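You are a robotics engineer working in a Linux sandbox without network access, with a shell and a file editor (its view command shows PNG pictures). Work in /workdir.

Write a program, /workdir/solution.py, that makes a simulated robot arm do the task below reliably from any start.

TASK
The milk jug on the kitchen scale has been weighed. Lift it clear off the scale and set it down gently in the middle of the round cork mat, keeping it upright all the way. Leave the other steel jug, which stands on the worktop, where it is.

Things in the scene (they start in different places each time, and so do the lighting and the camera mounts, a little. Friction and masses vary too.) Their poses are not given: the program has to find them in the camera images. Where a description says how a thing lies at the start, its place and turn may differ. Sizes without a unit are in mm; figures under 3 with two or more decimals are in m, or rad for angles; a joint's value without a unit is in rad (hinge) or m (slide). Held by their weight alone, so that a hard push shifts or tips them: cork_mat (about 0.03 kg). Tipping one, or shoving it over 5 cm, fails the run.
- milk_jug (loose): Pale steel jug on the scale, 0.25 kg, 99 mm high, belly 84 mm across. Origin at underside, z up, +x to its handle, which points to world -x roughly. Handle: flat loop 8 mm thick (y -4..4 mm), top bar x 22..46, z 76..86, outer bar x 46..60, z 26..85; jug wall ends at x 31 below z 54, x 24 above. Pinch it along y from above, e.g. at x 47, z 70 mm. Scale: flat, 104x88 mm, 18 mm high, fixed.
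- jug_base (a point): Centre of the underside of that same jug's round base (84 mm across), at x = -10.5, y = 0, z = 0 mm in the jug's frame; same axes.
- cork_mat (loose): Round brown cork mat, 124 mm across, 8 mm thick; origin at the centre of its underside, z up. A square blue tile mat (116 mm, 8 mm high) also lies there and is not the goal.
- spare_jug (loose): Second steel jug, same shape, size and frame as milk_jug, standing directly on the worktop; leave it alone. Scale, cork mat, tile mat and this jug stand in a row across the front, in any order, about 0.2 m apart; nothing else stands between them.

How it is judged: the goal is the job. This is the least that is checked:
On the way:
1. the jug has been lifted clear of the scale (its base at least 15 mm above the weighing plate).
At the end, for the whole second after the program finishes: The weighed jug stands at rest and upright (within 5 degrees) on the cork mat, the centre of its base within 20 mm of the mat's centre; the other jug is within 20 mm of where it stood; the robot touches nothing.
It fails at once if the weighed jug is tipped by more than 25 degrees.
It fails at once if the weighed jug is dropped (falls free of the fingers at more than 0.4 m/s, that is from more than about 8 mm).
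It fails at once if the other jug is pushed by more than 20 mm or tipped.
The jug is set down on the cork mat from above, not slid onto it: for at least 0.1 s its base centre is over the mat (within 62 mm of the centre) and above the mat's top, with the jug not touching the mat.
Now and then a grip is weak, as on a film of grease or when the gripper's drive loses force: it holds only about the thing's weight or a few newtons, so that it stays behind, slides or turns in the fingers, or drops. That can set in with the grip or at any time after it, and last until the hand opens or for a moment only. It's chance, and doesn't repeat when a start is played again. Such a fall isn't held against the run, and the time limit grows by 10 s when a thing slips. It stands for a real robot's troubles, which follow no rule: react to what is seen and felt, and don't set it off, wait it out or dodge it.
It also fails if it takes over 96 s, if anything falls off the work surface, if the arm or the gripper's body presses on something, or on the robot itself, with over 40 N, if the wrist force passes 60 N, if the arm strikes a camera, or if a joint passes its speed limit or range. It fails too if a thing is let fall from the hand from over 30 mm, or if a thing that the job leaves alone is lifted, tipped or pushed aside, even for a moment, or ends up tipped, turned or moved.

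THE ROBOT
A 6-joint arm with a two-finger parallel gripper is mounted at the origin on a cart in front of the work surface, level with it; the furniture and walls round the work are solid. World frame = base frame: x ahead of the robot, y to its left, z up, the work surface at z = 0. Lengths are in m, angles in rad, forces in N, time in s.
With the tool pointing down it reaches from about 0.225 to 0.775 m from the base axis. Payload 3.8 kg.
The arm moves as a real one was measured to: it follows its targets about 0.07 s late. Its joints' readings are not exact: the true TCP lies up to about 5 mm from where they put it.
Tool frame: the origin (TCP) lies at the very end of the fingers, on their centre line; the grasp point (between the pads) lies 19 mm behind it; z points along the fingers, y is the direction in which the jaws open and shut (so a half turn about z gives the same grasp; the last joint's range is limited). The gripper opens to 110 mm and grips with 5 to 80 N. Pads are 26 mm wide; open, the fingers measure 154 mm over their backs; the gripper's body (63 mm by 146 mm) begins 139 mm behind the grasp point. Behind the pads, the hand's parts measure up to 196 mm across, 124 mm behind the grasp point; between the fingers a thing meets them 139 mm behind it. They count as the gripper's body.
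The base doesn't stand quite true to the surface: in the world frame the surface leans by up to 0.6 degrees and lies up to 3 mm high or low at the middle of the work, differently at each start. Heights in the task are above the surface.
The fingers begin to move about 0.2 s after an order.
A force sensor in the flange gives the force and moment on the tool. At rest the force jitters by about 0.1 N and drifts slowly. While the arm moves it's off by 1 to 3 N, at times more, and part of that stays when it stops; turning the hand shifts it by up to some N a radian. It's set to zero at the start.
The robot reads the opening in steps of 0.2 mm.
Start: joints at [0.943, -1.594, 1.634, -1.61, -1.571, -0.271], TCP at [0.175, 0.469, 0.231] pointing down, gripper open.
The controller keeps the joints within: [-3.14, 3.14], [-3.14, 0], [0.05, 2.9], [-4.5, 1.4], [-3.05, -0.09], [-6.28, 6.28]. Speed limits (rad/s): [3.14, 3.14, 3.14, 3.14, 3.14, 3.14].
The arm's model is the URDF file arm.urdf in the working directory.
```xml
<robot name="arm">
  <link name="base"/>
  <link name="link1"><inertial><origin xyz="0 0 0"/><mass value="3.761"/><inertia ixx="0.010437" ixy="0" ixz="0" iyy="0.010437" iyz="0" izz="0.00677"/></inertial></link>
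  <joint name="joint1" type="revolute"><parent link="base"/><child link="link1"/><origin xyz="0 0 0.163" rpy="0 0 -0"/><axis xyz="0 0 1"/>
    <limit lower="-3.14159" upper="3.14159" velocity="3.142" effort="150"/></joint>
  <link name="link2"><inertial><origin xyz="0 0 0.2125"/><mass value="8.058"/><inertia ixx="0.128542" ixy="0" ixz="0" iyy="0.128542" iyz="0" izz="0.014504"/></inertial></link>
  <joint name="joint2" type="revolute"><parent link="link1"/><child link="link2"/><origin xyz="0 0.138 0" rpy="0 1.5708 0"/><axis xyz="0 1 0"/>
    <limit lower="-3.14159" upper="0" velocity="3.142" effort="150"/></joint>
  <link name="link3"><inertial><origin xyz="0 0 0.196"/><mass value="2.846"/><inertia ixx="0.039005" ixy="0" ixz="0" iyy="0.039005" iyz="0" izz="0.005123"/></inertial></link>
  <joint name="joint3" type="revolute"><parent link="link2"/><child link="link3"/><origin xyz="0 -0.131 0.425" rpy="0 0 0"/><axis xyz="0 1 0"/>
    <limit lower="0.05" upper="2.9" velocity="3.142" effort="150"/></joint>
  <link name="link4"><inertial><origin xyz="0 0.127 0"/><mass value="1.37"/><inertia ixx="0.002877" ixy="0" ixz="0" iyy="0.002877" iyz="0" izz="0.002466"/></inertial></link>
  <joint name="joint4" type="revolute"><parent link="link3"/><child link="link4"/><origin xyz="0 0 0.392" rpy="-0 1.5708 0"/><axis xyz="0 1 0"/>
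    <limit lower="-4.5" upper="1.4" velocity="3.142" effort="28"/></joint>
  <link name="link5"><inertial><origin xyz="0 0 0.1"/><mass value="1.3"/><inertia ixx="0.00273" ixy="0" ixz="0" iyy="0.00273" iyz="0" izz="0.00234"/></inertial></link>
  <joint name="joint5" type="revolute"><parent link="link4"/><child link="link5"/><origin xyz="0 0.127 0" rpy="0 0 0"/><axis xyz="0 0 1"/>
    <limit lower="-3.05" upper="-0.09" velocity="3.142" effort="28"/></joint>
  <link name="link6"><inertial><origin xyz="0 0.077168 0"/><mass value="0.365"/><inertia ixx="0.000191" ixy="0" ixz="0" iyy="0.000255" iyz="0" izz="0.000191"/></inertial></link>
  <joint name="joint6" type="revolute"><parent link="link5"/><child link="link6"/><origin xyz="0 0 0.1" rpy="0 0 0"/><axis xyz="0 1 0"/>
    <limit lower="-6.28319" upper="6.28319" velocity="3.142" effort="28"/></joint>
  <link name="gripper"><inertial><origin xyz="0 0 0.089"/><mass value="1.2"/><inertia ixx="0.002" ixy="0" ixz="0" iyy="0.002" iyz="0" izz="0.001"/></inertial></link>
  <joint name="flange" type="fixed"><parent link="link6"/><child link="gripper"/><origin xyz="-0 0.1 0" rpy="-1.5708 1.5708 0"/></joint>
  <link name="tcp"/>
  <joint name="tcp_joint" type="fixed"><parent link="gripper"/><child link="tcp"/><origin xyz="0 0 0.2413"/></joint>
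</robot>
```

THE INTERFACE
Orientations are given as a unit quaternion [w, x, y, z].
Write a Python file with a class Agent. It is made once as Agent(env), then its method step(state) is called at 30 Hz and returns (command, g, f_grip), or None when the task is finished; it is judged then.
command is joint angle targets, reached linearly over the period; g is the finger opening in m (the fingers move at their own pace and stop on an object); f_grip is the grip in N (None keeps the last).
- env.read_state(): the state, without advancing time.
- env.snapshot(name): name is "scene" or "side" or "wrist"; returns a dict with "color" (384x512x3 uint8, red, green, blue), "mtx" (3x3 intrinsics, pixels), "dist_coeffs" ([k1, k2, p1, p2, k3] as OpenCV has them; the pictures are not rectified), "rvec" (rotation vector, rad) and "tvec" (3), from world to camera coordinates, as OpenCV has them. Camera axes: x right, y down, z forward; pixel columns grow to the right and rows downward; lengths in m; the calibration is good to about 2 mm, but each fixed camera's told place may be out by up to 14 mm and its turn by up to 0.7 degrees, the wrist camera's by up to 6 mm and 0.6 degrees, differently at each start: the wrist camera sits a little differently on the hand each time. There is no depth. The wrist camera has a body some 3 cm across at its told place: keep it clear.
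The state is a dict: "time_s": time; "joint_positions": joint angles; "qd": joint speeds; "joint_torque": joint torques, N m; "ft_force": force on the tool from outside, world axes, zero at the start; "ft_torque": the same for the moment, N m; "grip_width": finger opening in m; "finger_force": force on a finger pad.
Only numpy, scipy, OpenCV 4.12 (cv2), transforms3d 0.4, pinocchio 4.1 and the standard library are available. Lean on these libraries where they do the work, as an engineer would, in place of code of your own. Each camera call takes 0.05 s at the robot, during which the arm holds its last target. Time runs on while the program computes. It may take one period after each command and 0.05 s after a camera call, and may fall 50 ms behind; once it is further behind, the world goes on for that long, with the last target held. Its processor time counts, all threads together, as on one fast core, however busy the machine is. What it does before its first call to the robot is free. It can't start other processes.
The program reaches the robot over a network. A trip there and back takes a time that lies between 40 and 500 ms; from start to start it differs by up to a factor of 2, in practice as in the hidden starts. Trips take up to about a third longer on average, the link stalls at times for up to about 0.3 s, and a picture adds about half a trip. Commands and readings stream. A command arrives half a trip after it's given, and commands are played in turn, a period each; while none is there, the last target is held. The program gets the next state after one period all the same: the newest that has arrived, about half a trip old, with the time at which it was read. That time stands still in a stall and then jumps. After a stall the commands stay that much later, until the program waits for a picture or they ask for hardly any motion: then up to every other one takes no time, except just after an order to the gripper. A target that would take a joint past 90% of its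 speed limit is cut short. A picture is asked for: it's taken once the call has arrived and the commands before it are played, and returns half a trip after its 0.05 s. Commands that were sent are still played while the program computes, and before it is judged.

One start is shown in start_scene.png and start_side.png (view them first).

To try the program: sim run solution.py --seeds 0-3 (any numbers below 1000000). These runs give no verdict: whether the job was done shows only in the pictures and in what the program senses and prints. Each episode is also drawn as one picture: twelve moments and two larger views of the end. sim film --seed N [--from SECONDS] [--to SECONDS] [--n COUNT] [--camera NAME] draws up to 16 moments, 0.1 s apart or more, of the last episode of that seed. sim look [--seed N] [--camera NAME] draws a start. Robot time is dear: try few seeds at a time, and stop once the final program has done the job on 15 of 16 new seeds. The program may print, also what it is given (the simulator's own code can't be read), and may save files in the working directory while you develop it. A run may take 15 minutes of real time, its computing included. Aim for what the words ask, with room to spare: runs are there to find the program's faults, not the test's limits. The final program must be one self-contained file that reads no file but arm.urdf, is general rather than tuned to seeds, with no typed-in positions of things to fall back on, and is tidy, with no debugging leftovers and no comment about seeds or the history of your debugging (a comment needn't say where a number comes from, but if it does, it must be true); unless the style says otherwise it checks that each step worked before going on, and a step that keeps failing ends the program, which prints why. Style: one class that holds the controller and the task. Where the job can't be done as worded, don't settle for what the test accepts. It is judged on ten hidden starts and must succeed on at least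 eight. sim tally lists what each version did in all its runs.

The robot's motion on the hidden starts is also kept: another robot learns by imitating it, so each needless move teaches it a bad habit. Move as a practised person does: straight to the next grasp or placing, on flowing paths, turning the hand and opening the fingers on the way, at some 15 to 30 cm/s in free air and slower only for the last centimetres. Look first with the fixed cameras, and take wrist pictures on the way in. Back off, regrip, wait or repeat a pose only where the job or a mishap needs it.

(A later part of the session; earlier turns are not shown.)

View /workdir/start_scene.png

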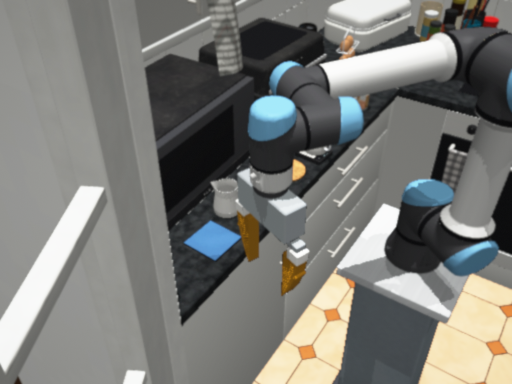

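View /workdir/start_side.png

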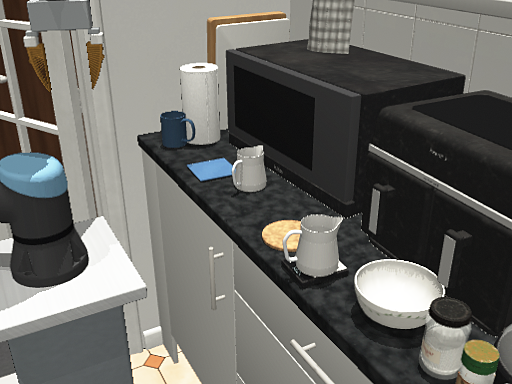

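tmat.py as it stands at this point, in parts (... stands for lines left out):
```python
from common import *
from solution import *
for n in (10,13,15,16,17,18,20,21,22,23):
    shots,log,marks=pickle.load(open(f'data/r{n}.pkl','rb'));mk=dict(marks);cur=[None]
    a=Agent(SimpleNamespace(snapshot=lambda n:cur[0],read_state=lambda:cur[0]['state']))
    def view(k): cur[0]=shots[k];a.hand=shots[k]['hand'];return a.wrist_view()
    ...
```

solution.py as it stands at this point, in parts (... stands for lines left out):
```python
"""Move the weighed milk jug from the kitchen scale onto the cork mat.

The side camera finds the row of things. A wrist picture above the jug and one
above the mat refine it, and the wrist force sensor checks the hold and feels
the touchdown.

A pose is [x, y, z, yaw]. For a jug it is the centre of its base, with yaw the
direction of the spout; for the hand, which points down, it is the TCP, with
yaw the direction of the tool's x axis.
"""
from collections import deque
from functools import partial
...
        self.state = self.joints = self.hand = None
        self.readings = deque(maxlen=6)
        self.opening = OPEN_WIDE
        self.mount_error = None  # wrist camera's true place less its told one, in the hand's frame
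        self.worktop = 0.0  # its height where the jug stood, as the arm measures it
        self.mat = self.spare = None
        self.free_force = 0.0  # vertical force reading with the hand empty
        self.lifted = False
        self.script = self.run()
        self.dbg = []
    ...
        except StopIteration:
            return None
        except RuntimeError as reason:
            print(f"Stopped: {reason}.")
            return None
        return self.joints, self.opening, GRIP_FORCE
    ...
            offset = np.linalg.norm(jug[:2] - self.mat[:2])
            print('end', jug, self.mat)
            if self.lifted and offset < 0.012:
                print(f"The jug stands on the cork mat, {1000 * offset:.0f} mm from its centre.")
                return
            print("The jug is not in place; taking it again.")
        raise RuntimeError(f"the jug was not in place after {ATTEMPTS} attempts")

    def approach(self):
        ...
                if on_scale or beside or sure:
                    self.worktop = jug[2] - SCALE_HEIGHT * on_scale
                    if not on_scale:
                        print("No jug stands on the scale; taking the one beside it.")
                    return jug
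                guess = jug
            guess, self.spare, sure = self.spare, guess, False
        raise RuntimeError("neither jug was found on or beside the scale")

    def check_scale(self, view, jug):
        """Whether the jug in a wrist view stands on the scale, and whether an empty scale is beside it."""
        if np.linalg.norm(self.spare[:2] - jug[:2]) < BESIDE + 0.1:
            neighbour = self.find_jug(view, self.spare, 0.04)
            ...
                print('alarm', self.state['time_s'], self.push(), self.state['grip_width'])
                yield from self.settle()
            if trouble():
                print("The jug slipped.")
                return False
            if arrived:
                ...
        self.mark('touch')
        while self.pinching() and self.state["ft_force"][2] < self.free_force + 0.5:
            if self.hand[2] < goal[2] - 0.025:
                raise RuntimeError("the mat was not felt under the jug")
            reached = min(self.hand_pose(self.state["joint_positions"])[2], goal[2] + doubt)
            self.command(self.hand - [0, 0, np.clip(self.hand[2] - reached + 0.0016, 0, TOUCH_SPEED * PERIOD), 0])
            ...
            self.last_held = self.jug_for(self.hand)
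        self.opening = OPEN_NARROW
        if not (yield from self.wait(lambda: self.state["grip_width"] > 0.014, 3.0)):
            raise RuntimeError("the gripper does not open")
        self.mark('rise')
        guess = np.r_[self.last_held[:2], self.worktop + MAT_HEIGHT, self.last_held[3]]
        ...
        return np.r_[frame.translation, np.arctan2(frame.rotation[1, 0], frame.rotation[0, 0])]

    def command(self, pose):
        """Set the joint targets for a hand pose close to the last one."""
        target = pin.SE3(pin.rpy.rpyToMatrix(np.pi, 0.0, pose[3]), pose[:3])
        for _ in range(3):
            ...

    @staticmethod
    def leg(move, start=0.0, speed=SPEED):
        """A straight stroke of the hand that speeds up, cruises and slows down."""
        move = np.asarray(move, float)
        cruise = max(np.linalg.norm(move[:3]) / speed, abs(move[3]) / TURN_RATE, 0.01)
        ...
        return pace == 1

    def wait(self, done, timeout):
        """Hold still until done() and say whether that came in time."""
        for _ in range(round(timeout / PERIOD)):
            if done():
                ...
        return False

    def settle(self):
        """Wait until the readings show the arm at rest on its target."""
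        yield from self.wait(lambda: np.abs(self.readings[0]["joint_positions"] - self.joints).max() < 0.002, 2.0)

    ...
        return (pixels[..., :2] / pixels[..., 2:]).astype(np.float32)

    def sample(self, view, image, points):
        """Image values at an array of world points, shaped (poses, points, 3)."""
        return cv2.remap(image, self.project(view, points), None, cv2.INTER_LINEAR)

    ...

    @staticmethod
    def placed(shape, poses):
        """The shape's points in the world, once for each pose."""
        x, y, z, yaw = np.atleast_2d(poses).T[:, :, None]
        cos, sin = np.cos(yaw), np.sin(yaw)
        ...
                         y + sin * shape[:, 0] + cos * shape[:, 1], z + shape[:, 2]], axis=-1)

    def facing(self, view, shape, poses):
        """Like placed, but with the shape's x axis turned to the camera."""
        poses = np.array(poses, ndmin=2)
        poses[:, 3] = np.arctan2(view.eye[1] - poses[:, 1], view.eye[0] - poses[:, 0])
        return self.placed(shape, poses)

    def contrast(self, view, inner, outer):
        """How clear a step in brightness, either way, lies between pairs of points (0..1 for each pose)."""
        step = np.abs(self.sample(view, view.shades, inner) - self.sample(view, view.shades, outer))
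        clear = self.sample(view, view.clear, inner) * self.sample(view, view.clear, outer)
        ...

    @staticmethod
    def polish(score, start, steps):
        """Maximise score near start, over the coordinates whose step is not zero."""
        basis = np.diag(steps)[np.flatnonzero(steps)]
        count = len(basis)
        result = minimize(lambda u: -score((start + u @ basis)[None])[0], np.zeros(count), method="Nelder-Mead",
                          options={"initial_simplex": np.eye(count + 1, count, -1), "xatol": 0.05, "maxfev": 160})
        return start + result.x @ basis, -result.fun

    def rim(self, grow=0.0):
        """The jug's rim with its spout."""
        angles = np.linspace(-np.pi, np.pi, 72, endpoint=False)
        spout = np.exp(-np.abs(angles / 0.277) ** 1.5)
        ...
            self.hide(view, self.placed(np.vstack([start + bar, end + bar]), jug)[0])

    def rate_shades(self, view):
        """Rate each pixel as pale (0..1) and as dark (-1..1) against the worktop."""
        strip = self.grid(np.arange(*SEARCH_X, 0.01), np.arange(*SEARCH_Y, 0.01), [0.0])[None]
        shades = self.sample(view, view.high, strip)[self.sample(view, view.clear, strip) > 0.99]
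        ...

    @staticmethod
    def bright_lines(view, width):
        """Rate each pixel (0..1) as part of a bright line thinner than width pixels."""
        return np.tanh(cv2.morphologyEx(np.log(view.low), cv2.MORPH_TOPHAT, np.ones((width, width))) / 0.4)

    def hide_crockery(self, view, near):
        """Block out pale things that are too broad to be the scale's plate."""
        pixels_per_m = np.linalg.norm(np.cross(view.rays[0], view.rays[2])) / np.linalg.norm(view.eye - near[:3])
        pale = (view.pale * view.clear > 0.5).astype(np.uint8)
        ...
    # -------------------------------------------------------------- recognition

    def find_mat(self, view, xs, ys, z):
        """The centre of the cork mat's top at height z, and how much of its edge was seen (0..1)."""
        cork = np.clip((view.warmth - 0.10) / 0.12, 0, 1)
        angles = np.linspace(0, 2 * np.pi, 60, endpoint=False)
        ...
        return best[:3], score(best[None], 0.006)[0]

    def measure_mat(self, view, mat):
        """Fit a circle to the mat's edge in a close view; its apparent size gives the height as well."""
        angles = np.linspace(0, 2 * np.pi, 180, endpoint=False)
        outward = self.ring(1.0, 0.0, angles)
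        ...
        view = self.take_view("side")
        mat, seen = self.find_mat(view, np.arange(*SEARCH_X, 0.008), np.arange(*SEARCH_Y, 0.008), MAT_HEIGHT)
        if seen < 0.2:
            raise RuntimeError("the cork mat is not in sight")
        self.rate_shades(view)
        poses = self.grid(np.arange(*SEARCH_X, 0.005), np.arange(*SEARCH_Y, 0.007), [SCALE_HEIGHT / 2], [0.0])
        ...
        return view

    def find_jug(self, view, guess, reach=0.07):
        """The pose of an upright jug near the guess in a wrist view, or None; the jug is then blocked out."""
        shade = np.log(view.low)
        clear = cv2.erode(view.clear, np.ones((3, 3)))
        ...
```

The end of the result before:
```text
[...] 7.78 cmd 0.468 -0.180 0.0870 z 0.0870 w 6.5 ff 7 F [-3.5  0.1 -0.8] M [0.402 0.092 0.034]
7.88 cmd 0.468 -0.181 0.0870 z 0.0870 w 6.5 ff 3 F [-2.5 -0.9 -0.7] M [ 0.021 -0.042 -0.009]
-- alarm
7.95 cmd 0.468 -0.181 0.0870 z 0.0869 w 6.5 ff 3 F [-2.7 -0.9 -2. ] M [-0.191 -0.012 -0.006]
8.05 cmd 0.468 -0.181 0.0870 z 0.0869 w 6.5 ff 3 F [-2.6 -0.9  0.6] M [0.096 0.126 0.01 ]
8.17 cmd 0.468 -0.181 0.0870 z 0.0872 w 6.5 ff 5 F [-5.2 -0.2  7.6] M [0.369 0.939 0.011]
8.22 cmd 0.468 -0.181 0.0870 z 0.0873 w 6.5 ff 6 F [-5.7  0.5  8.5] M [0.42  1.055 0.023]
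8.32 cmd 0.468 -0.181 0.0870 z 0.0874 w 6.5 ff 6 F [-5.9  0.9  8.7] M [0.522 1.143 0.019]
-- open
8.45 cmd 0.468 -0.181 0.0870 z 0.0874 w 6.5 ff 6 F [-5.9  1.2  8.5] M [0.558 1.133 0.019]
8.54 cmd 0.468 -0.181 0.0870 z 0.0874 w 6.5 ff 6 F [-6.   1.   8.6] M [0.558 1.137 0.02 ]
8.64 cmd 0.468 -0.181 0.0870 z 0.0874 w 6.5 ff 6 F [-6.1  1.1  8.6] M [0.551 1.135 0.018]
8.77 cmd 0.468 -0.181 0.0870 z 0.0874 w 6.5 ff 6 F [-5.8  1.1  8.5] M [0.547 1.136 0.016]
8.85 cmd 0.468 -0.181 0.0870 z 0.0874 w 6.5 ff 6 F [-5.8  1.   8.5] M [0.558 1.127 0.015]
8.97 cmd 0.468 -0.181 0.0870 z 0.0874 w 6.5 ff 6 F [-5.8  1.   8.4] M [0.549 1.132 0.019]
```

```bash
cd /workdir; cat > solution.py <<'E'
"""Move the weighed milk jug from the kitchen scale onto the cork mat.

The side camera finds the row of things, and wrist pictures above the jug and
just short of the mat refine it. The wrist force sensor checks the hold and
feels the touchdown. A jug that slips is put down, found and taken again.

A pose is [x, y, z, yaw]. For a jug it is the centre of its base, with yaw the
direction of the spout; for the hand, which points down, it is the TCP, with
yaw the direction of the tool's x axis.
"""
from collections import deque
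from functools import partial
from pathlib import Path
from types import SimpleNamespace

import cv2
import numpy as np
import pinocchio as pin
from scipy.optimize import least_squares, minimize

# Shapes, m. The profile lists radius and height; the handle is its centre line.
JUG_HEIGHT = 0.099
JUG_PROFILE = np.array([[0.040, 0.0], [0.042, 0.012], [0.0335, 0.072], [0.0345, 0.095]])
JUG_HANDLE = np.array([[-0.038, 0, 0.082], [-0.052, 0, 0.081], [-0.060, 0, 0.075], [-0.065, 0, 0.068],
                       [-0.066, 0, 0.056], [-0.066, 0, 0.045], [-0.061, 0, 0.033], [-0.055, 0, 0.023]])
RIM_RADIUS, RIM_HEIGHT = 0.0342, 0.095
SCALE_HEIGHT = 0.018
MAT_RADIUS, MAT_HEIGHT = 0.062, 0.008
PAD_HALF_WIDTH, FINGER_TAPER = 0.013, 0.34

# Search limits, m.
SEARCH_X, SEARCH_Y = (0.40, 0.60), (-0.42, 0.42)  # the free strip of worktop in front of the robot
ROW_PITCH = 0.2
BESIDE = 0.15  # the farthest the weighed jug may stand from the middle of the scale

# Handling. The pads cover both bars of the handle, and their tips lie next to the belly,
# which stops the jug from swinging far if the grip gives.
GRASP_REACH, GRASP_HEIGHT = 0.058, 0.046  # TCP behind and above the centre of the jug's base
HOVER_HEIGHT = 0.175  # TCP above the worktop for a look at the jug
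CARRY_HEIGHT = SCALE_HEIGHT + 0.026  # jug's base above the worktop
OPEN_WIDE, OPEN_NARROW = 0.110, 0.040
FIRM_GRIP, YIELDING_GRIP = 38.0, 20.0
SPEED, TURN_RATE, SLOW_SPEED, TOUCH_SPEED = 0.27, 1.3, 0.015, 0.0025
PERIOD = 1 / 30
ATTEMPTS = 4
UP, LEVEL = np.array([0, 0, 1, 0]), np.array([1, 1, 0, 1])  # pick those parts of a move


class Agent:
    """Perception, motion and task. Methods that move the robot are generators that yield once a period."""

    def __init__(self, env):
        cv2.setNumThreads(1)
        self.env = env
        self.model = pin.buildModelFromUrdf(str(Path(__file__).with_name("arm.urdf")))
        self.data = self.model.createData()
        self.tcp = self.model.getFrameId("tcp")
        self.state = None
        self.readings = deque(maxlen=5)
        self.joints = self.hand = None  # as last commanded
        self.opening, self.grip = OPEN_WIDE, FIRM_GRIP
        self.free_load = np.zeros(2)  # load() with nothing in the hand
        self.mount_error = None  # wrist camera's true place less its told one, in the hand's frame
        self.worktop = 0.0  # its height where the jug first stood, as the arm measures it
        self.mat = self.spare = None
        self.last_held = None  # the jug's pose when it was last between the fingers
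        self.shifted = False  # the jug may have moved in the fingers
        self.script = self.run()

    def step(self, state):
        self.state = state
        if self.joints is None:
            self.joints = np.array(state["joint_positions"], float)
            self.hand = self.hand_pose(self.joints)
        if not self.readings or state["time_s"] > self.readings[-1]["time_s"]:
            self.readings.append(state)
        try:
            next(self.script)
        except StopIteration:
            return None
        except RuntimeError as reason:
            print(f"Stopped: {reason}.")
            return None
        return self.joints, self.opening, self.grip

    # ---------------------------------------------------------------------- task

    def run(self):
        jug = yield from self.approach()
        distance = np.linalg.norm(self.mat[:2] - jug[:2])
        for attempt in range(ATTEMPTS):
            carried = (yield from self.grasp(jug)) and (yield from self.lift_off()) and (yield from self.carry())
            if carried:
                # The worktop may lean, so the mat's height is less certain the farther off it is.
                doubt = 0.002 + (0.003 if self.mat_height_seen else 0.008) * distance
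                yield from self.set_down(doubt + (0.005 if attempt else 0.0))
            yield from self.release()
            view, jug = yield from self.find_again()
            self.locate_mat(view)
            offset = np.linalg.norm(jug[:2] - self.mat[:2])
            if carried and offset < 0.012:
                print(f"The jug stands on the cork mat, {1000 * offset:.0f} mm from its centre.")
                return
            print("The jug is not in place yet.")
        raise RuntimeError(f"the jug was not in place after {ATTEMPTS} attempts")

    def approach(self):
        """Move above the weighed jug and return its pose; a doubtful choice of jug is checked from close up."""
        self.mat, guess, self.spare, sure = self.survey()
        for _ in range(2):
            yield from self.glide([self.leg(self.hover_for(guess) - self.hand)])
            view = self.wrist_view()
            jug = self.find_jug(view, guess, 0.07)
            if jug is not None:
                side_camera_error = np.clip(jug[:2] - guess[:2], -0.025, 0.025)
                self.mat[:2] += side_camera_error
                self.spare[:2] += side_camera_error
                on_scale, beside = sure and guess[2] > 0 and jug[2] > SCALE_HEIGHT / 2, False
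                if not on_scale:
                    on_scale, beside = self.check_scale(view, jug)
                if on_scale or beside or sure:
                    self.worktop = jug[2] - SCALE_HEIGHT * on_scale
                    if not on_scale:
                        print("No jug stands on the scale; taking the one beside it.")
                    return jug
                guess = jug
            guess, self.spare, sure = self.spare, guess, False
        raise RuntimeError("neither jug was found on or beside the scale")

    def grasp(self, jug):
        """Come down on the handle and pinch it; says whether it is held firmly."""
        goal = self.hand_for(jug)
        if abs(jug[3]) > 1.75 or goal[0] > SEARCH_X[1] - 0.05:
            raise RuntimeError("the handle is too close to the appliances at the back")
        self.opening, self.grip = OPEN_NARROW, FIRM_GRIP
        self.last_held, self.shifted = jug, False
        self.free_load = self.load([self.env.read_state()])
        across = self.leg((goal - self.hand) * LEVEL, speed=0.15)
        down = self.leg((goal - self.hand) * UP, max(across.end - 0.45, 0.0), 0.18)
        if not (yield from self.glide([across, down], lambda: self.push() > 8)):
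            print("The fingers met something on the way down.")
            return False

        def gripping():
            if self.state["grip_width"] > 0.8 * OPEN_NARROW and self.push() < 4:
                self.free_load = self.load(list(self.readings)[-3:])
            return self.state["finger_force"] > 0.8 * FIRM_GRIP

        self.opening = 0.0
        if (yield from self.wait(gripping, 2.0)) and self.pinching() and self.push() < 15:
            return True
        print("The fingers did not get a firm hold of the handle.")
        return False

    def lift_off(self):
        """Ease the jug up until its weight and its leverage are felt; put it back if they are not."""
        start = self.hand[2]
        for _ in range(round(2.2 / PERIOD)):
            push, lever = self.load(self.readings) - self.free_load
            if self.measured_hand()[2] > start + 0.003 and push < -0.8 and lever > 0.055:
                return True
            self.command(self.hand + UP * min(SLOW_SPEED * PERIOD, start + 0.018 - self.hand[2]))
            yield
        print("The jug did not come up with the hand.")
        yield from self.lower_carefully(start)
        return False

    def carry(self):
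        """Take the jug to just short of the mat and look at the mat; says whether the jug is still held."""
        width = self.state["grip_width"]

        def slipping():
            if self.pinching():
                self.last_held = self.jug_for(self.measured_hand())
            if abs(self.state["grip_width"] - width) > 0.00015 or self.state["finger_force"] < 0.8 * FIRM_GRIP:
                self.shifted = True
            return not self.pinching() or self.push() > -0.4

        for _ in range(ATTEMPTS):
            arrived = yield from self.glide(self.arc(), slipping)
            if arrived:
                self.mat_height_seen = self.locate_mat(self.wrist_view())
                yield
            else:
                self.shifted = True
                yield from self.settle()
            if slipping():
                break
            if arrived:
                return True
        print("The jug slipped.")
        yield from self.lower_carefully(self.worktop + GRASP_HEIGHT)
        return False

    def arc(self):
        """Strokes that raise the jug and take it towards the mat, over the other jug if that is in the way."""
        start = self.jug_for(self.hand)
        length = max(np.linalg.norm(self.mat[:2] - start[:2]), 1e-6)
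        line = (self.mat[:2] - start[:2]) / length
        along = (self.spare[:2] - start[:2]) @ line
        over = 0 < along < length or start[2] > self.worktop + CARRY_HEIGHT + 0.01
        # Stopping short leaves more of the mat in view beside the fingers.
        length -= min(length, np.clip(length - along - 0.15, 0.0, 0.04) if over else 0.04)
        goal = self.hand_for([*(start[:2] + length * line), self.worktop + CARRY_HEIGHT, np.clip(start[3], -0.8, 0.8)])
        move = (goal - self.hand) * LEVEL
        if not over:
            up = self.leg((goal - self.hand) * UP, speed=0.1)
            return [up, self.leg(move, 0.5 * up.end if up.move[2] > 0.02 else 0.0)]
        top = self.worktop + JUG_HEIGHT + 0.028 + GRASP_HEIGHT
        up, across = self.leg(UP * (top - self.hand[2]), speed=0.2), self.leg(move)
        times = np.arange(0, across.end, PERIOD)
        gaps = np.abs(length * self.progress(across, times) - along)
        passing = times[gaps < max(0.13, gaps.min() + 0.01)]
        delay = max(0.2 * up.end, 0.8 * up.end - passing[0])
        return [up, self.leg(move, delay), self.leg(UP * (goal[2] - top), delay + passing[-1] - 0.15, 0.2)]

    def set_down(self, doubt):
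        """Lower the jug onto the middle of the mat, whose height is known to within doubt."""
        goal = self.hand_for([*self.mat, self.hand[3]]) + UP * doubt
        across = self.leg((goal - self.hand) * LEVEL, speed=0.15)
        if self.shifted:
            yield from self.glide([across])
            yield from self.lower_carefully(goal[2])
        else:
            down = self.leg((goal - self.hand) * UP, max(across.end - 0.55, 0.0), 0.08)
            yield from self.glide([across, down], lambda: self.push() > 1 or not self.pinching())
        # The contact is stiff and is felt late, so the target never runs far ahead of the arm.
        while self.pinching() and self.load([self.state])[0] < self.free_load[0] + 0.5:
            if self.hand[2] < goal[2] - 0.03:
                raise RuntimeError("the mat was not felt under the jug")
            floor = min(self.measured_hand()[2], goal[2]) - 0.0016
            self.command(self.hand - UP * np.clip(self.hand[2] - floor, 0, TOUCH_SPEED * PERIOD))
            yield
        self.last_held = self.jug_for(self.hand)

    def lower_carefully(self, floor):
        """Lower a jug that may hang low until it rests, with a grip light enough to let it right itself."""
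        self.grip = YIELDING_GRIP
        while self.pinching() and self.push() < 3 and self.hand[2] > floor + 1e-6:
            self.command(self.hand - UP * min(SLOW_SPEED * PERIOD, self.hand[2] - floor))
            yield

    def release(self):
        if self.pinching():
            self.last_held = self.jug_for(self.hand)
        self.opening = OPEN_NARROW
        if not (yield from self.wait(lambda: self.state["grip_width"] > 0.014, 3.0)):
            raise RuntimeError("the gripper does not open")

    def find_again(self):
        """Rise clear of the jug and look at it from above; returns the view and the jug's pose."""
        def widen_once_clear():
            if self.hand[2] > self.worktop + SCALE_HEIGHT + JUG_HEIGHT:
                self.opening = OPEN_WIDE

        guess = np.r_[self.last_held[:2], self.worktop + MAT_HEIGHT, self.last_held[3]]
        for attempt in range(3):
            move = self.hover_for(guess) - self.hand
            up = self.leg(move * UP, speed=0.2)
            yield from self.glide([up, self.leg(move * LEVEL, 0.7 * up.end)], widen_once_clear)
            yield from self.wait(lambda: False, 0.2)  # for the fingers to clear the picture
            view = self.wrist_view()
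            self.hide_jug(view, self.spare)
            jug = self.find_jug(view, guess, 0.03)
            if jug is None:
                jug = self.find_jug(view, guess, 0.12)
            if jug is None or np.linalg.norm(jug[:2] - self.spare[:2]) < 0.06:
                jugs = self.find_jugs(self.take_view("side"))
                guess = max(jugs, key=lambda other: np.linalg.norm(other[:2] - self.spare[:2]))
            elif attempt == 0 and np.linalg.norm(jug[:2] - guess[:2]) > 0.05:
                guess = jug
            else:
                return view, jug
        raise RuntimeError("the jug was not found standing upright")

    @staticmethod
    def hand_for(jug):
        x, y, z, yaw = jug
        return np.array([x - GRASP_REACH * np.cos(yaw), y - GRASP_REACH * np.sin(yaw), z + GRASP_HEIGHT, yaw])

    @staticmethod
    def jug_for(hand):
        x, y, z, yaw = hand
        return np.array([x + GRASP_REACH * np.cos(yaw), y + GRASP_REACH * np.sin(yaw), z - GRASP_HEIGHT, yaw])

    def hover_for(self, jug):
        pose = self.hand_for([*jug[:3], np.clip(jug[3], -0.9, 0.9)])
        pose[2] = self.worktop + HOVER_HEIGHT
        return pose

    # ---------------------------------------------------------- motion and touch

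    def tool_frame(self, joints):
        pin.framesForwardKinematics(self.model, self.data, np.asarray(joints, float))
        return self.data.oMf[self.tcp].copy()

    def hand_pose(self, joints):
        frame = self.tool_frame(joints)
        return np.r_[frame.translation, np.arctan2(frame.rotation[1, 0], frame.rotation[0, 0])]

    def measured_hand(self):
        return self.hand_pose(self.state["joint_positions"])

    def command(self, pose):
        """Set the joint targets for a hand pose close to the last one."""
        target = pin.SE3(pin.rpy.rpyToMatrix(np.pi, 0.0, pose[3]), pose[:3])
        for _ in range(3):
            error = pin.log6(self.tool_frame(self.joints).actInv(target)).vector
            jacobian = pin.computeFrameJacobian(self.model, self.data, self.joints, self.tcp)
            self.joints = self.joints + np.linalg.solve(jacobian, error)
        self.hand = pose

    @staticmethod
    def leg(move, start=0.0, speed=SPEED):
        """A straight stroke of the hand that speeds up, cruises and slows down."""
        cruise = max(np.linalg.norm(move[:3]) / speed, abs(move[3]) / TURN_RATE)
        ramp = np.clip(np.sqrt(0.5 * cruise), 0.15, 0.5)
        return SimpleNamespace(move=move, start=start, ramp=ramp, end=start + max(cruise, ramp) + ramp)

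    @staticmethod
    def progress(leg, time):
        """The share of a stroke that is done at a time."""
        def run_up(t):
            phase = np.clip(t / leg.ramp, 0, 1)
            return leg.ramp * (phase - np.sin(np.pi * phase) / np.pi) / 2 + np.maximum(t - leg.ramp, 0)

        braking = leg.end - leg.ramp
        return (run_up(time - leg.start) - run_up(time - braking)) / (braking - leg.start)

    def glide(self, legs, watch=lambda: False):
        """Play overlapping strokes as one motion; brake and return False if watch() turns true."""
        origin, time, pace = self.hand, 0.0, 1.0
        while time < max(leg.end for leg in legs) and pace > 0:
            if watch() or pace < 1:
                pace = max(pace - 0.2, 0.0)
            time += pace * PERIOD
            self.command(origin + sum(leg.move * self.progress(leg, time) for leg in legs))
            yield
        return pace == 1

    def wait(self, done, timeout):
        """Hold still until done() and say whether that came in time."""
        for _ in range(round(timeout / PERIOD)):
            if done():
                return True
            yield
        return False

    def settle(self):
        """Wait until the readings show the arm at rest on its target."""
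        yield from self.wait(lambda: np.abs(self.readings[0]["joint_positions"] - self.joints).max() < 0.002, 2.0)

    def load(self, states):
        """The mean upward force on the hand, and the moment about its jaws' axis that a hanging jug adds to."""
        jaws = np.array([-np.sin(self.hand[3]), np.cos(self.hand[3]), 0.0])
        return np.mean([[state["ft_force"][2], jaws @ state["ft_torque"]] for state in states], axis=0)

    def push(self):
        """The recent upward force on the hand; the hanging jug makes it negative."""
        return self.load(self.readings)[0] - self.free_load[0]

    def pinching(self):
        return 0.0015 < self.state["grip_width"] < 0.012

    # ------------------------------------------------------ pictures and geometry

    def take_view(self, name):
        """Take a picture, rectify it and derive the images that the matching works on."""
        shot = self.env.snapshot(name)
        matrix = np.asarray(shot["mtx"])
        rotation = cv2.Rodrigues(np.asarray(shot["rvec"], float))[0]
        rgb = cv2.undistort(shot["color"], matrix, np.asarray(shot["dist_coeffs"])).astype(np.float32) + 5
        red, green, blue = cv2.split(rgb)
        low, high = np.minimum(np.minimum(red, green), blue), np.maximum(np.maximum(red, green), blue)
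        return SimpleNamespace(rays=matrix @ rotation, eye=-rotation.T @ np.ravel(shot["tvec"]), low=low, high=high,
                               shades=np.log(cv2.merge([low, high])), warmth=(red - blue) / (red + blue),
                               clear=np.ones_like(red))

    def wrist_view(self):
        """A wrist picture, with the camera's place corrected and the fingers blocked out."""
        view = self.take_view("wrist")
        half_width = self.env.read_state()["grip_width"] / 2
        if self.mount_error is None:
            self.mount_error = self.measure_mount(view, half_width)
        view.eye = view.eye + self.placed(self.mount_error[None], [0, 0, 0, self.hand[3]])[0, 0]
        for side in (-1, 1):
            corners = self.finger(side, half_width, np.array([-1, 1, -1, 1]), np.array([0, 0, 0.13, 0.13]), 0.0015)
            self.hide(view, self.placed(corners, self.hand)[0])
        return view

    def measure_mount(self, view, half_width):
        """The error in the wrist camera's told place, from where the brown fingertips appear."""
        brown = np.clip((view.warmth - 0.05) / 0.3, 0, 1) * np.clip(2.5 - view.low / 50, 0, 1)
        across = np.r_[-np.ones(10), np.linspace(-0.85, 0.85, 10), np.ones(10)]
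        heights = np.r_[np.linspace(0.002, 0.04, 10), np.zeros(10), np.linspace(0.002, 0.04, 10)]

        def outline(grow):
            tips = [self.finger(side, half_width, across, heights, grow) for side in (-1, 1)]
            return self.placed(np.vstack(tips), self.hand)

        def score(errors, gap=0.0007):
            shifts = self.placed(errors, [0, 0, 0, self.hand[3]])[0][:, None]
            inner, outer = (self.sample(view, brown, outline(grow) - shifts) for grow in (-gap, gap))
            return (inner - outer).mean(axis=1)

        errors = self.grid(*[self.span(0.0, 0.008, 0.002)] * 3)
        error, match = self.polish(score, errors[np.argmax(score(errors, 0.0015))], [0.001, 0.001, 0.002])
        return error if match > 0.25 else np.zeros(3)

    @staticmethod
    def finger(side, half_width, across, heights, grow):
        """Points of a finger's outline as the wrist camera sees it; across runs from the near side (-1) to 1."""
        back = (across == -1) * (FINGER_TAPER * heights + 2 * grow)
        return np.column_stack([across * (PAD_HALF_WIDTH + grow), side * (half_width - grow + back), heights])

    @staticmethod
    def project(view, points):
        pixels = (points - view.eye) @ view.rays.T
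        return (pixels[..., :2] / pixels[..., 2:]).astype(np.float32)

    def sample(self, view, image, points):
        """Image values at an array of world points, shaped (poses, points, 3)."""
        return cv2.remap(image, self.project(view, points), None, cv2.INTER_LINEAR)

    def contrast(self, view, inner, outer):
        """How clear a step in brightness, either way, lies between pairs of points (0..1 for each pose)."""
        step = np.abs(self.sample(view, view.shades, inner) - self.sample(view, view.shades, outer))
        clear = self.sample(view, view.clear, inner) * self.sample(view, view.clear, outer)
        return (clear * np.tanh(np.maximum(step[..., 0], step[..., 1]) / 0.5)).mean(axis=1)

    @staticmethod
    def bright_lines(view, width):
        """Rate each pixel (0..1) as part of a bright line thinner than width pixels."""
        return np.tanh(cv2.morphologyEx(np.log(view.low), cv2.MORPH_TOPHAT, np.ones((width, width))) / 0.4)

    def rate_shades(self, view):
        """Rate each pixel as pale (0..1) and as dark (-1..1) against the worktop."""
        strip = self.grid(np.arange(*SEARCH_X, 0.01), np.arange(*SEARCH_Y, 0.01), [0.0])[None]
        shades = self.sample(view, view.high, strip)[self.sample(view, view.clear, strip) > 0.99]
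        worktop = np.median(shades[shades < 1.6 * np.percentile(shades, 25)])
        neutral = np.clip(2 - np.abs(view.warmth) / 0.1, 0, 1)
        view.pale = neutral * np.clip(np.log(view.low / worktop) / 0.5 - 0.5, 0, 1)
        view.dark = np.clip(np.log(worktop / view.high) / 0.4, -1, 1)

    def hide(self, view, points):
        """Block out the convex outline of the points."""
        hull = cv2.convexHull(np.round(16 * self.project(view, points)).astype(np.int32))
        cv2.fillConvexPoly(view.clear, hull, 0.0, shift=4)

    def hide_jug(self, view, jug):
        angles = np.linspace(0, 2 * np.pi, 24, endpoint=False)
        body = np.vstack([self.ring(radius, z, angles) for radius, z in JUG_PROFILE] + [self.rim()])
        self.hide(view, self.placed(body, jug)[0])
        bar = self.grid(*[[-0.003, 0.003]] * 3)
        for start, end in zip(JUG_HANDLE, JUG_HANDLE[1:]):
            self.hide(view, self.placed(np.vstack([start + bar, end + bar]), jug)[0])

    @staticmethod
    def hide_crockery(view, near):
        """Block out pale things that are too broad to be the scale's plate."""
        pixels_per_m = np.linalg.norm(np.cross(view.rays[0], view.rays[2])) / np.linalg.norm(view.eye - near[:3])
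        pale = view.pale * view.clear > 0.5
        core = cv2.distanceTransform(pale.astype(np.uint8), cv2.DIST_L2, 3) > 0.043 * pixels_per_m
        view.clear[pale & (cv2.distanceTransform((~core).astype(np.uint8), cv2.DIST_L2, 3) < 0.075 * pixels_per_m)] = 0

    @staticmethod
    def placed(shape, poses):
        """The shape's points in the world, once for each pose."""
        x, y, z, yaw = np.atleast_2d(poses).T[:, :, None]
        cos, sin = np.cos(yaw), np.sin(yaw)
        return np.stack([x + cos * shape[:, 0] - sin * shape[:, 1],
                         y + sin * shape[:, 0] + cos * shape[:, 1], z + shape[:, 2]], axis=-1)

    def facing(self, view, shape, poses):
        """Like placed, but with the shape's x axis turned to the camera."""
        poses = np.array(poses, ndmin=2)
        poses[:, 3] = np.arctan2(view.eye[1] - poses[:, 1], view.eye[0] - poses[:, 0])
        return self.placed(shape, poses)

    @staticmethod
    def ring(radius, z, angles):
        return np.stack(np.broadcast_arrays(radius * np.cos(angles), radius * np.sin(angles), z), axis=-1)

    def rim(self, grow=0.0):
        """The jug's rim with its spout."""
        angles = np.linspace(-np.pi, np.pi, 72, endpoint=False)
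        spout = np.exp(-np.abs(angles / 0.277) ** 1.5)
        return self.ring(RIM_RADIUS + grow + 0.0154 * spout, RIM_HEIGHT + 0.0035 * spout, angles)

    @staticmethod
    def grid(*axes):
        return np.stack(np.meshgrid(*axes, indexing="ij"), axis=-1).reshape(-1, len(axes)).astype(float)

    @staticmethod
    def span(centre, reach, step):
        return centre + step * np.arange(-round(reach / step), round(reach / step) + 1)

    @staticmethod
    def polish(score, start, steps):
        """Maximise score near start, over the coordinates whose step is not zero."""
        basis = np.diag(steps)[np.flatnonzero(steps)]
        count = len(basis)
        result = minimize(lambda u: -score((start + u @ basis)[None])[0], np.zeros(count), method="Nelder-Mead",
                          options={"initial_simplex": np.eye(count + 1, count, -1), "xatol": 0.05, "fatol": 0.01,
                                   "maxfev": 160})
        return start + result.x @ basis, -result.fun

    # --------------------------------------------------------------- recognition

    def survey(self):
        """The mat, the weighed jug and the other jug from the side camera, and whether the choice of jug is sure."""
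        view = self.take_view("side")
        mat, seen = self.find_mat(view, np.arange(*SEARCH_X, 0.008), np.arange(*SEARCH_Y, 0.008), MAT_HEIGHT)
        if seen < 0.2:
            raise RuntimeError("the cork mat is not in sight")
        jugs = self.find_jugs(view)
        self.hide_crockery(view, min(jugs, key=lambda jug: np.linalg.norm(jug[:3] - view.eye)))
        tile = self.find_tile(view)

        def irregularity(spare, scales):
            """How badly the two mats, this jug and each of the scale poses make up an evenly spaced row."""
            row = np.stack(np.broadcast_arrays(mat[:2], tile[:2], spare[:2], scales[:, :2]), axis=1)
            row = np.sort(row, axis=1) - np.outer(np.arange(4), [0, ROW_PITCH])
            return np.sum(row.var(axis=1), axis=1) / 0.015 ** 2

        scales, matches = zip(*(self.find_scale(view, jug, partial(irregularity, spare))
                                for jug, spare in (jugs, jugs[::-1])))
        if np.linalg.norm(scales[0][:2] - scales[1][:2]) < 0.03:  # the scale is close to both jugs
            matches = [-irregularity(spare, scales[0][None])[0] for spare in jugs[::-1]]
        first = np.argmax(matches)
        jug, spare = jugs[first], jugs[1 - first]
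        for pose, z in ((jug, SCALE_HEIGHT * self.stands_on(jug, scales[first])), (spare, 0.0)):
            sight = pose[:3] + [0, 0, JUG_HEIGHT / 2] - view.eye
            pose[:2] += sight[:2] * (z - pose[2]) / sight[2]
            pose[2] = z
        return mat, jug, spare, np.ptp(matches) > 20

    def find_jugs(self, view):
        """Both jugs in a slanting view, taken to stand at half the scale's height; they are then blocked out."""
        def outline(poses, grow):
            heights, arc = np.linspace(0.012, 0.09, 8), np.linspace(-1.1, 1.1, 8)
            radii = np.interp(heights, JUG_PROFILE[:, 1], JUG_PROFILE[:, 0]) + grow
            shape = np.vstack([self.ring(radii, heights, np.pi / 2), self.ring(radii, heights, -np.pi / 2),
                               self.ring(JUG_PROFILE[0, 0] + grow / 2, -grow, arc),
                               self.ring(RIM_RADIUS + grow / 2, RIM_HEIGHT + grow, arc + np.pi)])
            return self.facing(view, shape, poses)

        def pale_body(poses):
            core, inner, outer = (outline(poses, grow) for grow in (-0.025, -0.004, 0.004))
            pale = self.sample(view, view.pale, inner)
            edges = self.sample(view, view.clear, inner) * (pale - self.sample(view, view.pale, outer))
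            return (edges + pale + self.sample(view, view.pale, core)).mean(axis=1)

        def sharp_edges(poses):
            front_rim = self.facing(view, self.ring(RIM_RADIUS, RIM_HEIGHT, np.linspace(-1.5, 1.5, 24)), poses)
            return (self.contrast(view, outline(poses, -0.002), outline(poses, 0.002))
                    + self.sample(view, glints, front_rim).mean(axis=1))

        def handle_and_spout(poses):
            spout = self.sample(view, view.pale, self.placed(np.array([[0.042, 0.0, RIM_HEIGHT]]), poses))
            return self.sample(view, bars, self.placed(JUG_HANDLE, poses)).mean(axis=1) + 0.2 * spout[:, 0]

        self.rate_shades(view)
        glints, bars = self.bright_lines(view, 3), self.bright_lines(view, 7)
        poses = self.grid(np.arange(*SEARCH_X, 0.005), np.arange(*SEARCH_Y, 0.007), [SCALE_HEIGHT / 2], [0.0])
        jugs = []
        for _ in range(2):
            likely = poses[np.argsort(pale_body(poses))[-120:]]
            near = (likely[:, None] + self.grid([-0.0017, 0, 0.0017], [-0.0023, 0, 0.0023], [0], [0])).reshape(-1, 4)
            body = near[np.argmax(sharp_edges(near) + 0.5 * pale_body(near))]
            if pale_body(body)[0] < 1.5:
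                raise RuntimeError("the side camera does not show two upright jugs")
            turns = self.grid(*body[:3, None], self.span(0.0, 1.3, 0.05))
            jugs.append(turns[np.argmax(handle_and_spout(turns))])
            self.hide_jug(view, jugs[-1])
            poses = poses[np.linalg.norm(poses[:, :2] - body[:2], axis=1) > 0.08]
        return jugs

    def find_jug(self, view, guess, reach):
        """The pose of an upright jug near the guess in a wrist view, or None; the jug is then blocked out."""
        shade, clear = np.log(view.low), cv2.erode(view.clear, np.ones((3, 3)))
        slope = cv2.magnitude(cv2.Sobel(shade, -1, 1, 0), cv2.Sobel(shade, -1, 0, 1))
        edges = cv2.GaussianBlur(np.tanh(slope) * clear, (0, 0), 1.5)
        glints = cv2.GaussianBlur(self.bright_lines(view, 3) * clear, (0, 0), 0.8)
        bars = self.bright_lines(view, 15) * clear
        rim, rim_in, rim_out = (self.rim(grow) for grow in (0.0, -0.0005, 0.0019))
        belly, belly_in, belly_out = (self.ring(0.0418 + grow, 0.010, np.linspace(-1.6, 1.6, 32))
                                      for grow in (0.0, -0.0012, 0.0012))

        def rough(poses):
            return (self.sample(view, edges, self.placed(rim[::2], poses)).mean(axis=1)
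                    + 0.7 * self.sample(view, edges, self.facing(view, belly[::2], poses)).mean(axis=1))

        def fine(poses):
            return (self.contrast(view, self.placed(rim_in, poses), self.placed(rim_out, poses))
                    + self.sample(view, glints, self.placed(rim, poses)).mean(axis=1)
                    + 0.5 * self.contrast(view, self.facing(view, belly_in, poses), self.facing(view, belly_out, poses))
                    + 0.2 * self.sample(view, bars, self.placed(JUG_HANDLE, poses)).mean(axis=1))

        poses = self.grid(self.span(guess[0], reach, 0.003), self.span(guess[1], reach, 0.003),
                          self.span(guess[2], 0.01, 0.01), guess[3:])
        likely = poses[np.argsort(rough(poses))[-20:]]
        poses = self.grid(np.arange(len(likely)), np.arange(-np.pi, np.pi, 0.09))
        poses = np.column_stack([likely[poses[:, 0].astype(int), :3], poses[:, 1]])
        starts = poses[np.argsort(rough(poses) + fine(poses))[-2:]]
        jug, match = max((self.polish(fine, start, [0.001, 0.001, 0.004, 0.05]) for start in starts),
                         key=lambda fit: fit[1])
        if match < 0.85:
            return None
        self.hide_jug(view, jug)
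        return jug

    def find_scale(self, view, jug, penalty=lambda poses: 0.0):
        """The best match for the scale (white plate, black body, lit digits) near a jug, and its score."""
        def rectangle(x0, x1, half_y, z):
            return np.vstack([self.grid(np.linspace(x0, x1, 8), [-half_y, half_y], [z]),
                              self.grid([x0, x1], np.linspace(-half_y, half_y, 8), [z])])

        plate = np.vstack([rectangle(-0.021, 0.043, 0.035, 0.0), rectangle(-0.011, 0.033, 0.025, 0.0)[::2]])
        panel = self.grid([-0.045, -0.033], np.linspace(-0.036, 0.036, 6), [0.0])
        digits = self.grid([-0.039], np.linspace(-0.016, 0.016, 5), [0.0])
        walls = rectangle(-0.052, 0.052, 0.044, -SCALE_HEIGHT / 2)
        around = rectangle(-0.059, 0.059, 0.051, -SCALE_HEIGHT)
        dark = cv2.morphologyEx(view.dark, cv2.MORPH_CLOSE, np.ones((3, 3)))
        white, black = view.clear * (2 * view.pale - 1), view.clear * (dark - 0.3)
        lit = cv2.dilate(view.clear * view.pale * (dark > -0.5), np.ones((2, 2)))
        ground = view.clear * (-view.pale - 0.5 * np.maximum(dark - 0.2, 0))

        def score(poses):
            def total(image, shape, weights=1.0):
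                return np.sum(weights * self.sample(view, image, self.placed(shape, poses)), axis=1)

            sides = self.placed(walls, poses)[..., :2]
            shown = np.sum((sides - poses[:, None, :2]) * (view.eye[:2] - sides), axis=-1) > 0
            return (total(white, plate, 1.5) + total(black, panel, 0.5) + total(lit, digits, 1.5)
                    + total(black, walls, shown) + total(ground, around)
                    - 3 * ~self.stands_on(jug, poses) - penalty(poses))

        poses = self.grid(self.span(jug[0], BESIDE, 0.008), self.span(jug[1], BESIDE, 0.008),
                          [SCALE_HEIGHT], self.span(0.0, 0.75, 0.25))
        poses = poses[(np.linalg.norm(poses[:, :2] - jug[:2], axis=1) < BESIDE)
                      & (np.abs(poses[:, 0] - np.mean(SEARCH_X)) < 0.07) & (np.abs(poses[:, 1]) < SEARCH_Y[1] - 0.05)]
        return self.polish(score, poses[np.argmax(score(poses))], [0.004, 0.004, 0, 0.1])

    @staticmethod
    def stands_on(jug, scale):
        return np.linalg.norm(scale[..., :2] - jug[:2], axis=-1) < 0.07

    def check_scale(self, view, jug):
        """Whether the jug in a wrist view stands on the scale, and whether an empty scale is beside it."""
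        self.rate_shades(view)
        if np.linalg.norm(self.spare[:2] - jug[:2]) < BESIDE + 0.1:
            if self.find_jug(view, self.spare, 0.04) is None:
                self.hide_jug(view, self.spare)
        self.hide_crockery(view, jug)
        scale, match = self.find_scale(view, jug)
        under = self.stands_on(jug, scale)
        # The jug's measured height decides; the sight of the scale tips a close call.
        raised = jug[2] + (0.004 if under and match > 8 else -0.004) > SCALE_HEIGHT / 2
        return raised, match > 15 and not under and not self.stands_on(self.spare, scale)

    def find_tile(self, view):
        blue = view.clear * np.clip(-view.warmth / 0.1 - 1, -1, 1)
        poses = self.grid(np.arange(*SEARCH_X, 0.01), np.arange(*SEARCH_Y, 0.01), [MAT_HEIGHT], [0.0])
        patch = self.grid(*[np.linspace(-0.05, 0.05, 7)] * 2, [0.0])
        return poses[np.argmax(self.sample(view, blue, self.placed(patch, poses)).sum(axis=1))]

    def find_mat(self, view, xs, ys, z):
        """The centre of the cork mat's top at height z, and how much of its edge was seen (0..1)."""
        cork = np.clip((view.warmth - 0.10) / 0.12, 0, 1)
        angles = np.linspace(0, 2 * np.pi, 60, endpoint=False)

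        def score(poses, gap):
            inner, outer = (self.placed(self.ring(MAT_RADIUS + grow, 0.0, angles), poses) for grow in (-gap, gap))
            clear = self.sample(view, view.clear, inner) * self.sample(view, view.clear, outer)
            return (clear * (self.sample(view, cork, inner) - self.sample(view, cork, outer))).mean(axis=1)

        poses = self.grid(xs, ys, [z], [0.0])
        best = poses[np.argmax(score(poses, 0.008))]
        best, _ = self.polish(lambda near: score(near, 0.004) + score(near, 0.002), best, [0.003, 0.003, 0, 0])
        return best[:3], score(best[None], 0.006)[0]

    def measure_mat(self, view, mat):
        """Fit a circle to the mat's edge in a close view; its apparent size gives the height as well."""
        outward = self.ring(1.0, 0.0, np.linspace(0, 2 * np.pi, 180, endpoint=False))
        offsets = self.span(0.0, 0.005, 0.00025)
        spokes = mat + outward[:, None] * (MAT_RADIUS + offsets[:, None])
        spokes[outward @ (view.eye - mat) > MAT_RADIUS, :, 2] -= MAT_HEIGHT / 2  # the mat's side shows there
        colour = self.sample(view, view.high - view.low, spokes)
        fall = colour[:, :-8] - colour[:, 8:]
        good = (self.sample(view, view.clear, spokes).min(axis=1) > 0.99) & (fall.max(axis=1) > 10)
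        if good.mean() < 0.25:
            return None
        terms = np.column_stack([outward[good, :2], np.ones(good.sum())])
        edge = offsets[4 + fall[good].argmax(axis=1)]
        dx, dy, growth = least_squares(lambda u: terms @ u - edge, np.zeros(3), loss="soft_l1", f_scale=0.0005,
                                       x_scale=0.001, gtol=None).x
        return view.eye + (mat + [dx, dy, 0] - view.eye) * MAT_RADIUS / (MAT_RADIUS + growth)

    def locate_mat(self, view):
        """Refine the mat's place from a wrist view as far as it shows; says whether its height was measured."""
        self.mat[2] = expected = self.worktop + MAT_HEIGHT
        if self.opening == 0:
            self.hide_jug(view, self.jug_for(self.hand))
        mat, seen = self.find_mat(view, self.span(self.mat[0], 0.06, 0.005), self.span(self.mat[1], 0.06, 0.005),
                                  expected)
        if seen < 0.15:
            return False
        self.mat, measured = mat, self.measure_mat(view, mat)
        if measured is None or abs(measured[2] - expected) > 0.008:
            return False
        height = (measured[2] + expected) / 2
        self.mat = view.eye + (measured - view.eye) * (height - view.eye[2]) / (measured[2] - view.eye[2])
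        return True
E
python - <<'E'
s=open('solution.py').read()
s=s.replace("        self.mat = self.spare = None\n","        self.mat = self.spare = None\n        self.mat_height_seen = False\n")
s=s.replace('''        poses = self.grid(np.arange(len(likely)), np.arange(-np.pi, np.pi, 0.09))
        poses = np.column_stack([likely[poses[:, 0].astype(int), :3], poses[:, 1]])
''','''        poses = np.vstack([self.grid(*pose[:3, None], np.arange(-np.pi, np.pi, 0.09)) for pose in likely])
''')
open('solution.py','w').write(s)
E
cat > devtail.txt <<'E'


import pickle, os, time as _t
np.set_printoptions(precision=4, suppress=True, linewidth=200)
class _Env:
    def __init__(s, env, a): s.env=env; s.a=a
    def read_state(s): return s.env.read_state()
    def snapshot(s, n):
        d=s.env.snapshot(n); s.a.shots.append(dict(d,name=n,hand=s.a.hand.copy(),state=s.env.read_state())); return d
_Base=Agent
class Agent(_Base):
    def __init__(s, env):
        s.shots=[]; s.log=[]; s.marks=[]; super().__init__(_Env(env,s))
        for n,m in dict(grasp='descend',lift_off='lift',carry='carry',set_down='lower',release='open',find_again='rise',lower_carefully='careful',settle='alarm').items():
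            def w(*a,f=getattr(s,n),m=m):
                s.marks.append((m,len(s.log))); r=yield from f(*a)
                if m=='lift': print('lift',r,s.load(s.readings)-s.free_load)
                if m=='carry': print('carry',r,s.load([s.state])-s.free_load,'shifted',s.shifted,'hseen',s.mat_height_seen)
                if m=='lower': print('touch',round(s.measured_hand()[2]-GRASP_HEIGHT-s.mat[2],4),'doubt',np.round(a,4))
                if m=='rise': print('end',r[1])
                return r
            setattr(s,n,w)
    def survey(s): r=super().survey(); print('side',*r); return r
    def find_jug(s,*a): r=super().find_jug(*a); print(' jug',r); return r
    def check_scale(s,*a): r=super().check_scale(*a); print(' scale',*r); return r
    def step(s, st):
        t=_t.process_time(); r=super().step(st); t=_t.process_time()-t
        s.log.append((st,s.hand.copy(),s.opening,t,s.hand_pose(st['joint_positions'])))
        if r is None:
            n=100
            while os.path.exists(f'data/r{n}.pkl'): n+=1
            pickle.dump((s.shots,s.log,s.marks),open(f'data/r{n}.pkl','wb'))
            print('saved',n,'mat',s.mat)
        return r
E
cat > inj.sh <<'E'
(cat solution.py devtail.txt inject.txt; echo "MODE='$1'; AT=$2") > inj.py; sim run inj.py --seeds $3
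E
sed -i "s/get('lift'/get('carry'/; s/if MODE=='behind' and 'close' in names: g=max(g,0.0064)/if MODE=='behind' and 'lift' in names: g=max(g,0.0064)/; s/^        return q,g,f/        if MODE=='lose' and AT<=k<AT+8: g=0.02\n        if MODE=='loose' and AT<=k: g=0.0064\n        return q,g,f/" inject.txt
sh inj.sh behind 0 3; sh inj.sh drop 20 4; sh inj.sh lose 14 1;  sh inj.sh loose 14 11
```

```text
seed 3: ran (25.97 s, 1.02 s of it while the program computed)
  peaks (forces smoothed over 0.04 s; joint_speed as a share of its limit): {'wrist_N': 15.21, 'joint_speed': 0.51}
  printed:
    side [ 0.5238 -0.2415  0.008 ] [ 0.4849 -0.0785  0.018  -0.1   ] [0.5    0.0949 0.     0.5   ] False
     jug [ 0.4964 -0.0583  0.0149 -0.0181]
     jug [0.5082 0.1182 0.0005 0.4771]
     scale True False
    The jug did not come up with the hand.
    lift False [0.2385 0.0654]
     jug [ 0.496  -0.0588  0.0153 -0.0031]
    end [ 0.496  -0.0588  0.0153 -0.0031]
    The jug is not in place yet.
    lift True [-2.855  0.131]
    carry True [-2.8793  0.1275] shifted False hseen True
    touch -0.0013 doubt [0.0075]
     jug [ 0.5332 -0.2293  0.0047  0.0041]
    end [ 0.5332 -0.2293  0.0047  0.0041]
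    The jug stands on the cork mat, 1 mm from its centre.
    saved 100 mat [ 0.5332 -0.2299  0.0054]
seed 3 drawn, picture: /workdir/pics/film_34_3.png
1 run
seed 4: ran (18.37 s, 1.64 s of it while the program computed)
  peaks (forces smoothed over 0.04 s; joint_speed as a share of its limit): {'wrist_N': 3.62, 'joint_speed': 0.47}
  printed:
    side [ 0.484  -0.2281  0.008 ] [ 0.525   0.0852  0.018  -0.45  ] [ 0.5196 -0.0837  0.     -0.15  ] True
     jug [ 0.5367  0.0939  0.0215 -0.3741]
    lift True [-2.7954  0.1399]
    The jug slipped.
    carry False [-0.568  0.002] shifted True hseen False
     jug None
     jug None
     jug None
     jug None
     jug None
     jug None
    Stopped: the jug was not found standing upright.
    saved 101 mat [ 0.4957 -0.2195  0.008 ]
seed 4 drawn, picture: /workdir/pics/film_35_4.png
1 run
seed 1: ran (27.98 s, 0.57 s of it while the program computed)
  peaks (forces smoothed over 0.04 s; joint_speed as a share of its limit): {'wrist_N': 5.48, 'joint_speed': 0.62}
  printed:
    side [ 0.5183 -0.2364  0.008 ] [0.4808 0.1356 0.018  0.15  ] [ 0.511   0.2862  0.     -0.05  ] True
     jug [0.4898 0.1676 0.0183 0.2283]
    lift True [-2.8102  0.1466]
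    The jug slipped.
    carry False [-0.1193  0.0174] shifted True hseen False
     jug [0.5173 0.0706 0.0066 1.0417]
    end [0.5173 0.0706 0.0066 1.0417]
    The jug is not in place yet.
    lift True [-2.871   0.1396]
    carry True [-2.768   0.1474] shifted False hseen True
    touch 0.0036 doubt [0.0081]
     jug [ 0.5241 -0.2209  0.0072  0.7309]
    end [ 0.5241 -0.2209  0.0072  0.7309]
    The jug stands on the cork mat, 9 mm from its centre.
    saved 102 mat [ 0.5301 -0.2146  0.0078]
seed 1 drawn, picture: /workdir/pics/film_36_1.png
1 run
seed 11: ran (21.28 s, 0.78 s of it while the program computed)
  peaks (forces smoothed over 0.04 s; joint_speed as a share of its limit): {'wrist_N': 14.6, 'joint_speed': 0.41}
  printed:
    side [0.5002 0.0876 0.008 ] [ 0.541  -0.2529  0.018  -0.5   ] [0.532  0.3367 0.     0.3   ] False
     jug [ 0.5319 -0.2708  0.0173 -0.4324]
     scale True False
    lift True [-2.854   0.1217]
    carry True [-0.7252 -0.1167] shifted True hseen True
    touch 0.0338 doubt [0.003]
     jug None
     jug [ 0.4221  0.0944 -0.0055 -1.9228]
     jug [ 0.4213  0.0948 -0.0013 -1.9275]
    end [ 0.4213  0.0948 -0.0013 -1.9275]
    The jug is not in place yet.
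    Stopped: the handle is too close to the appliances at the back.
    saved 103 mat [0.525  0.134  0.0073]
seed 11 drawn, picture: /workdir/pics/film_37_11.png
1 run
```

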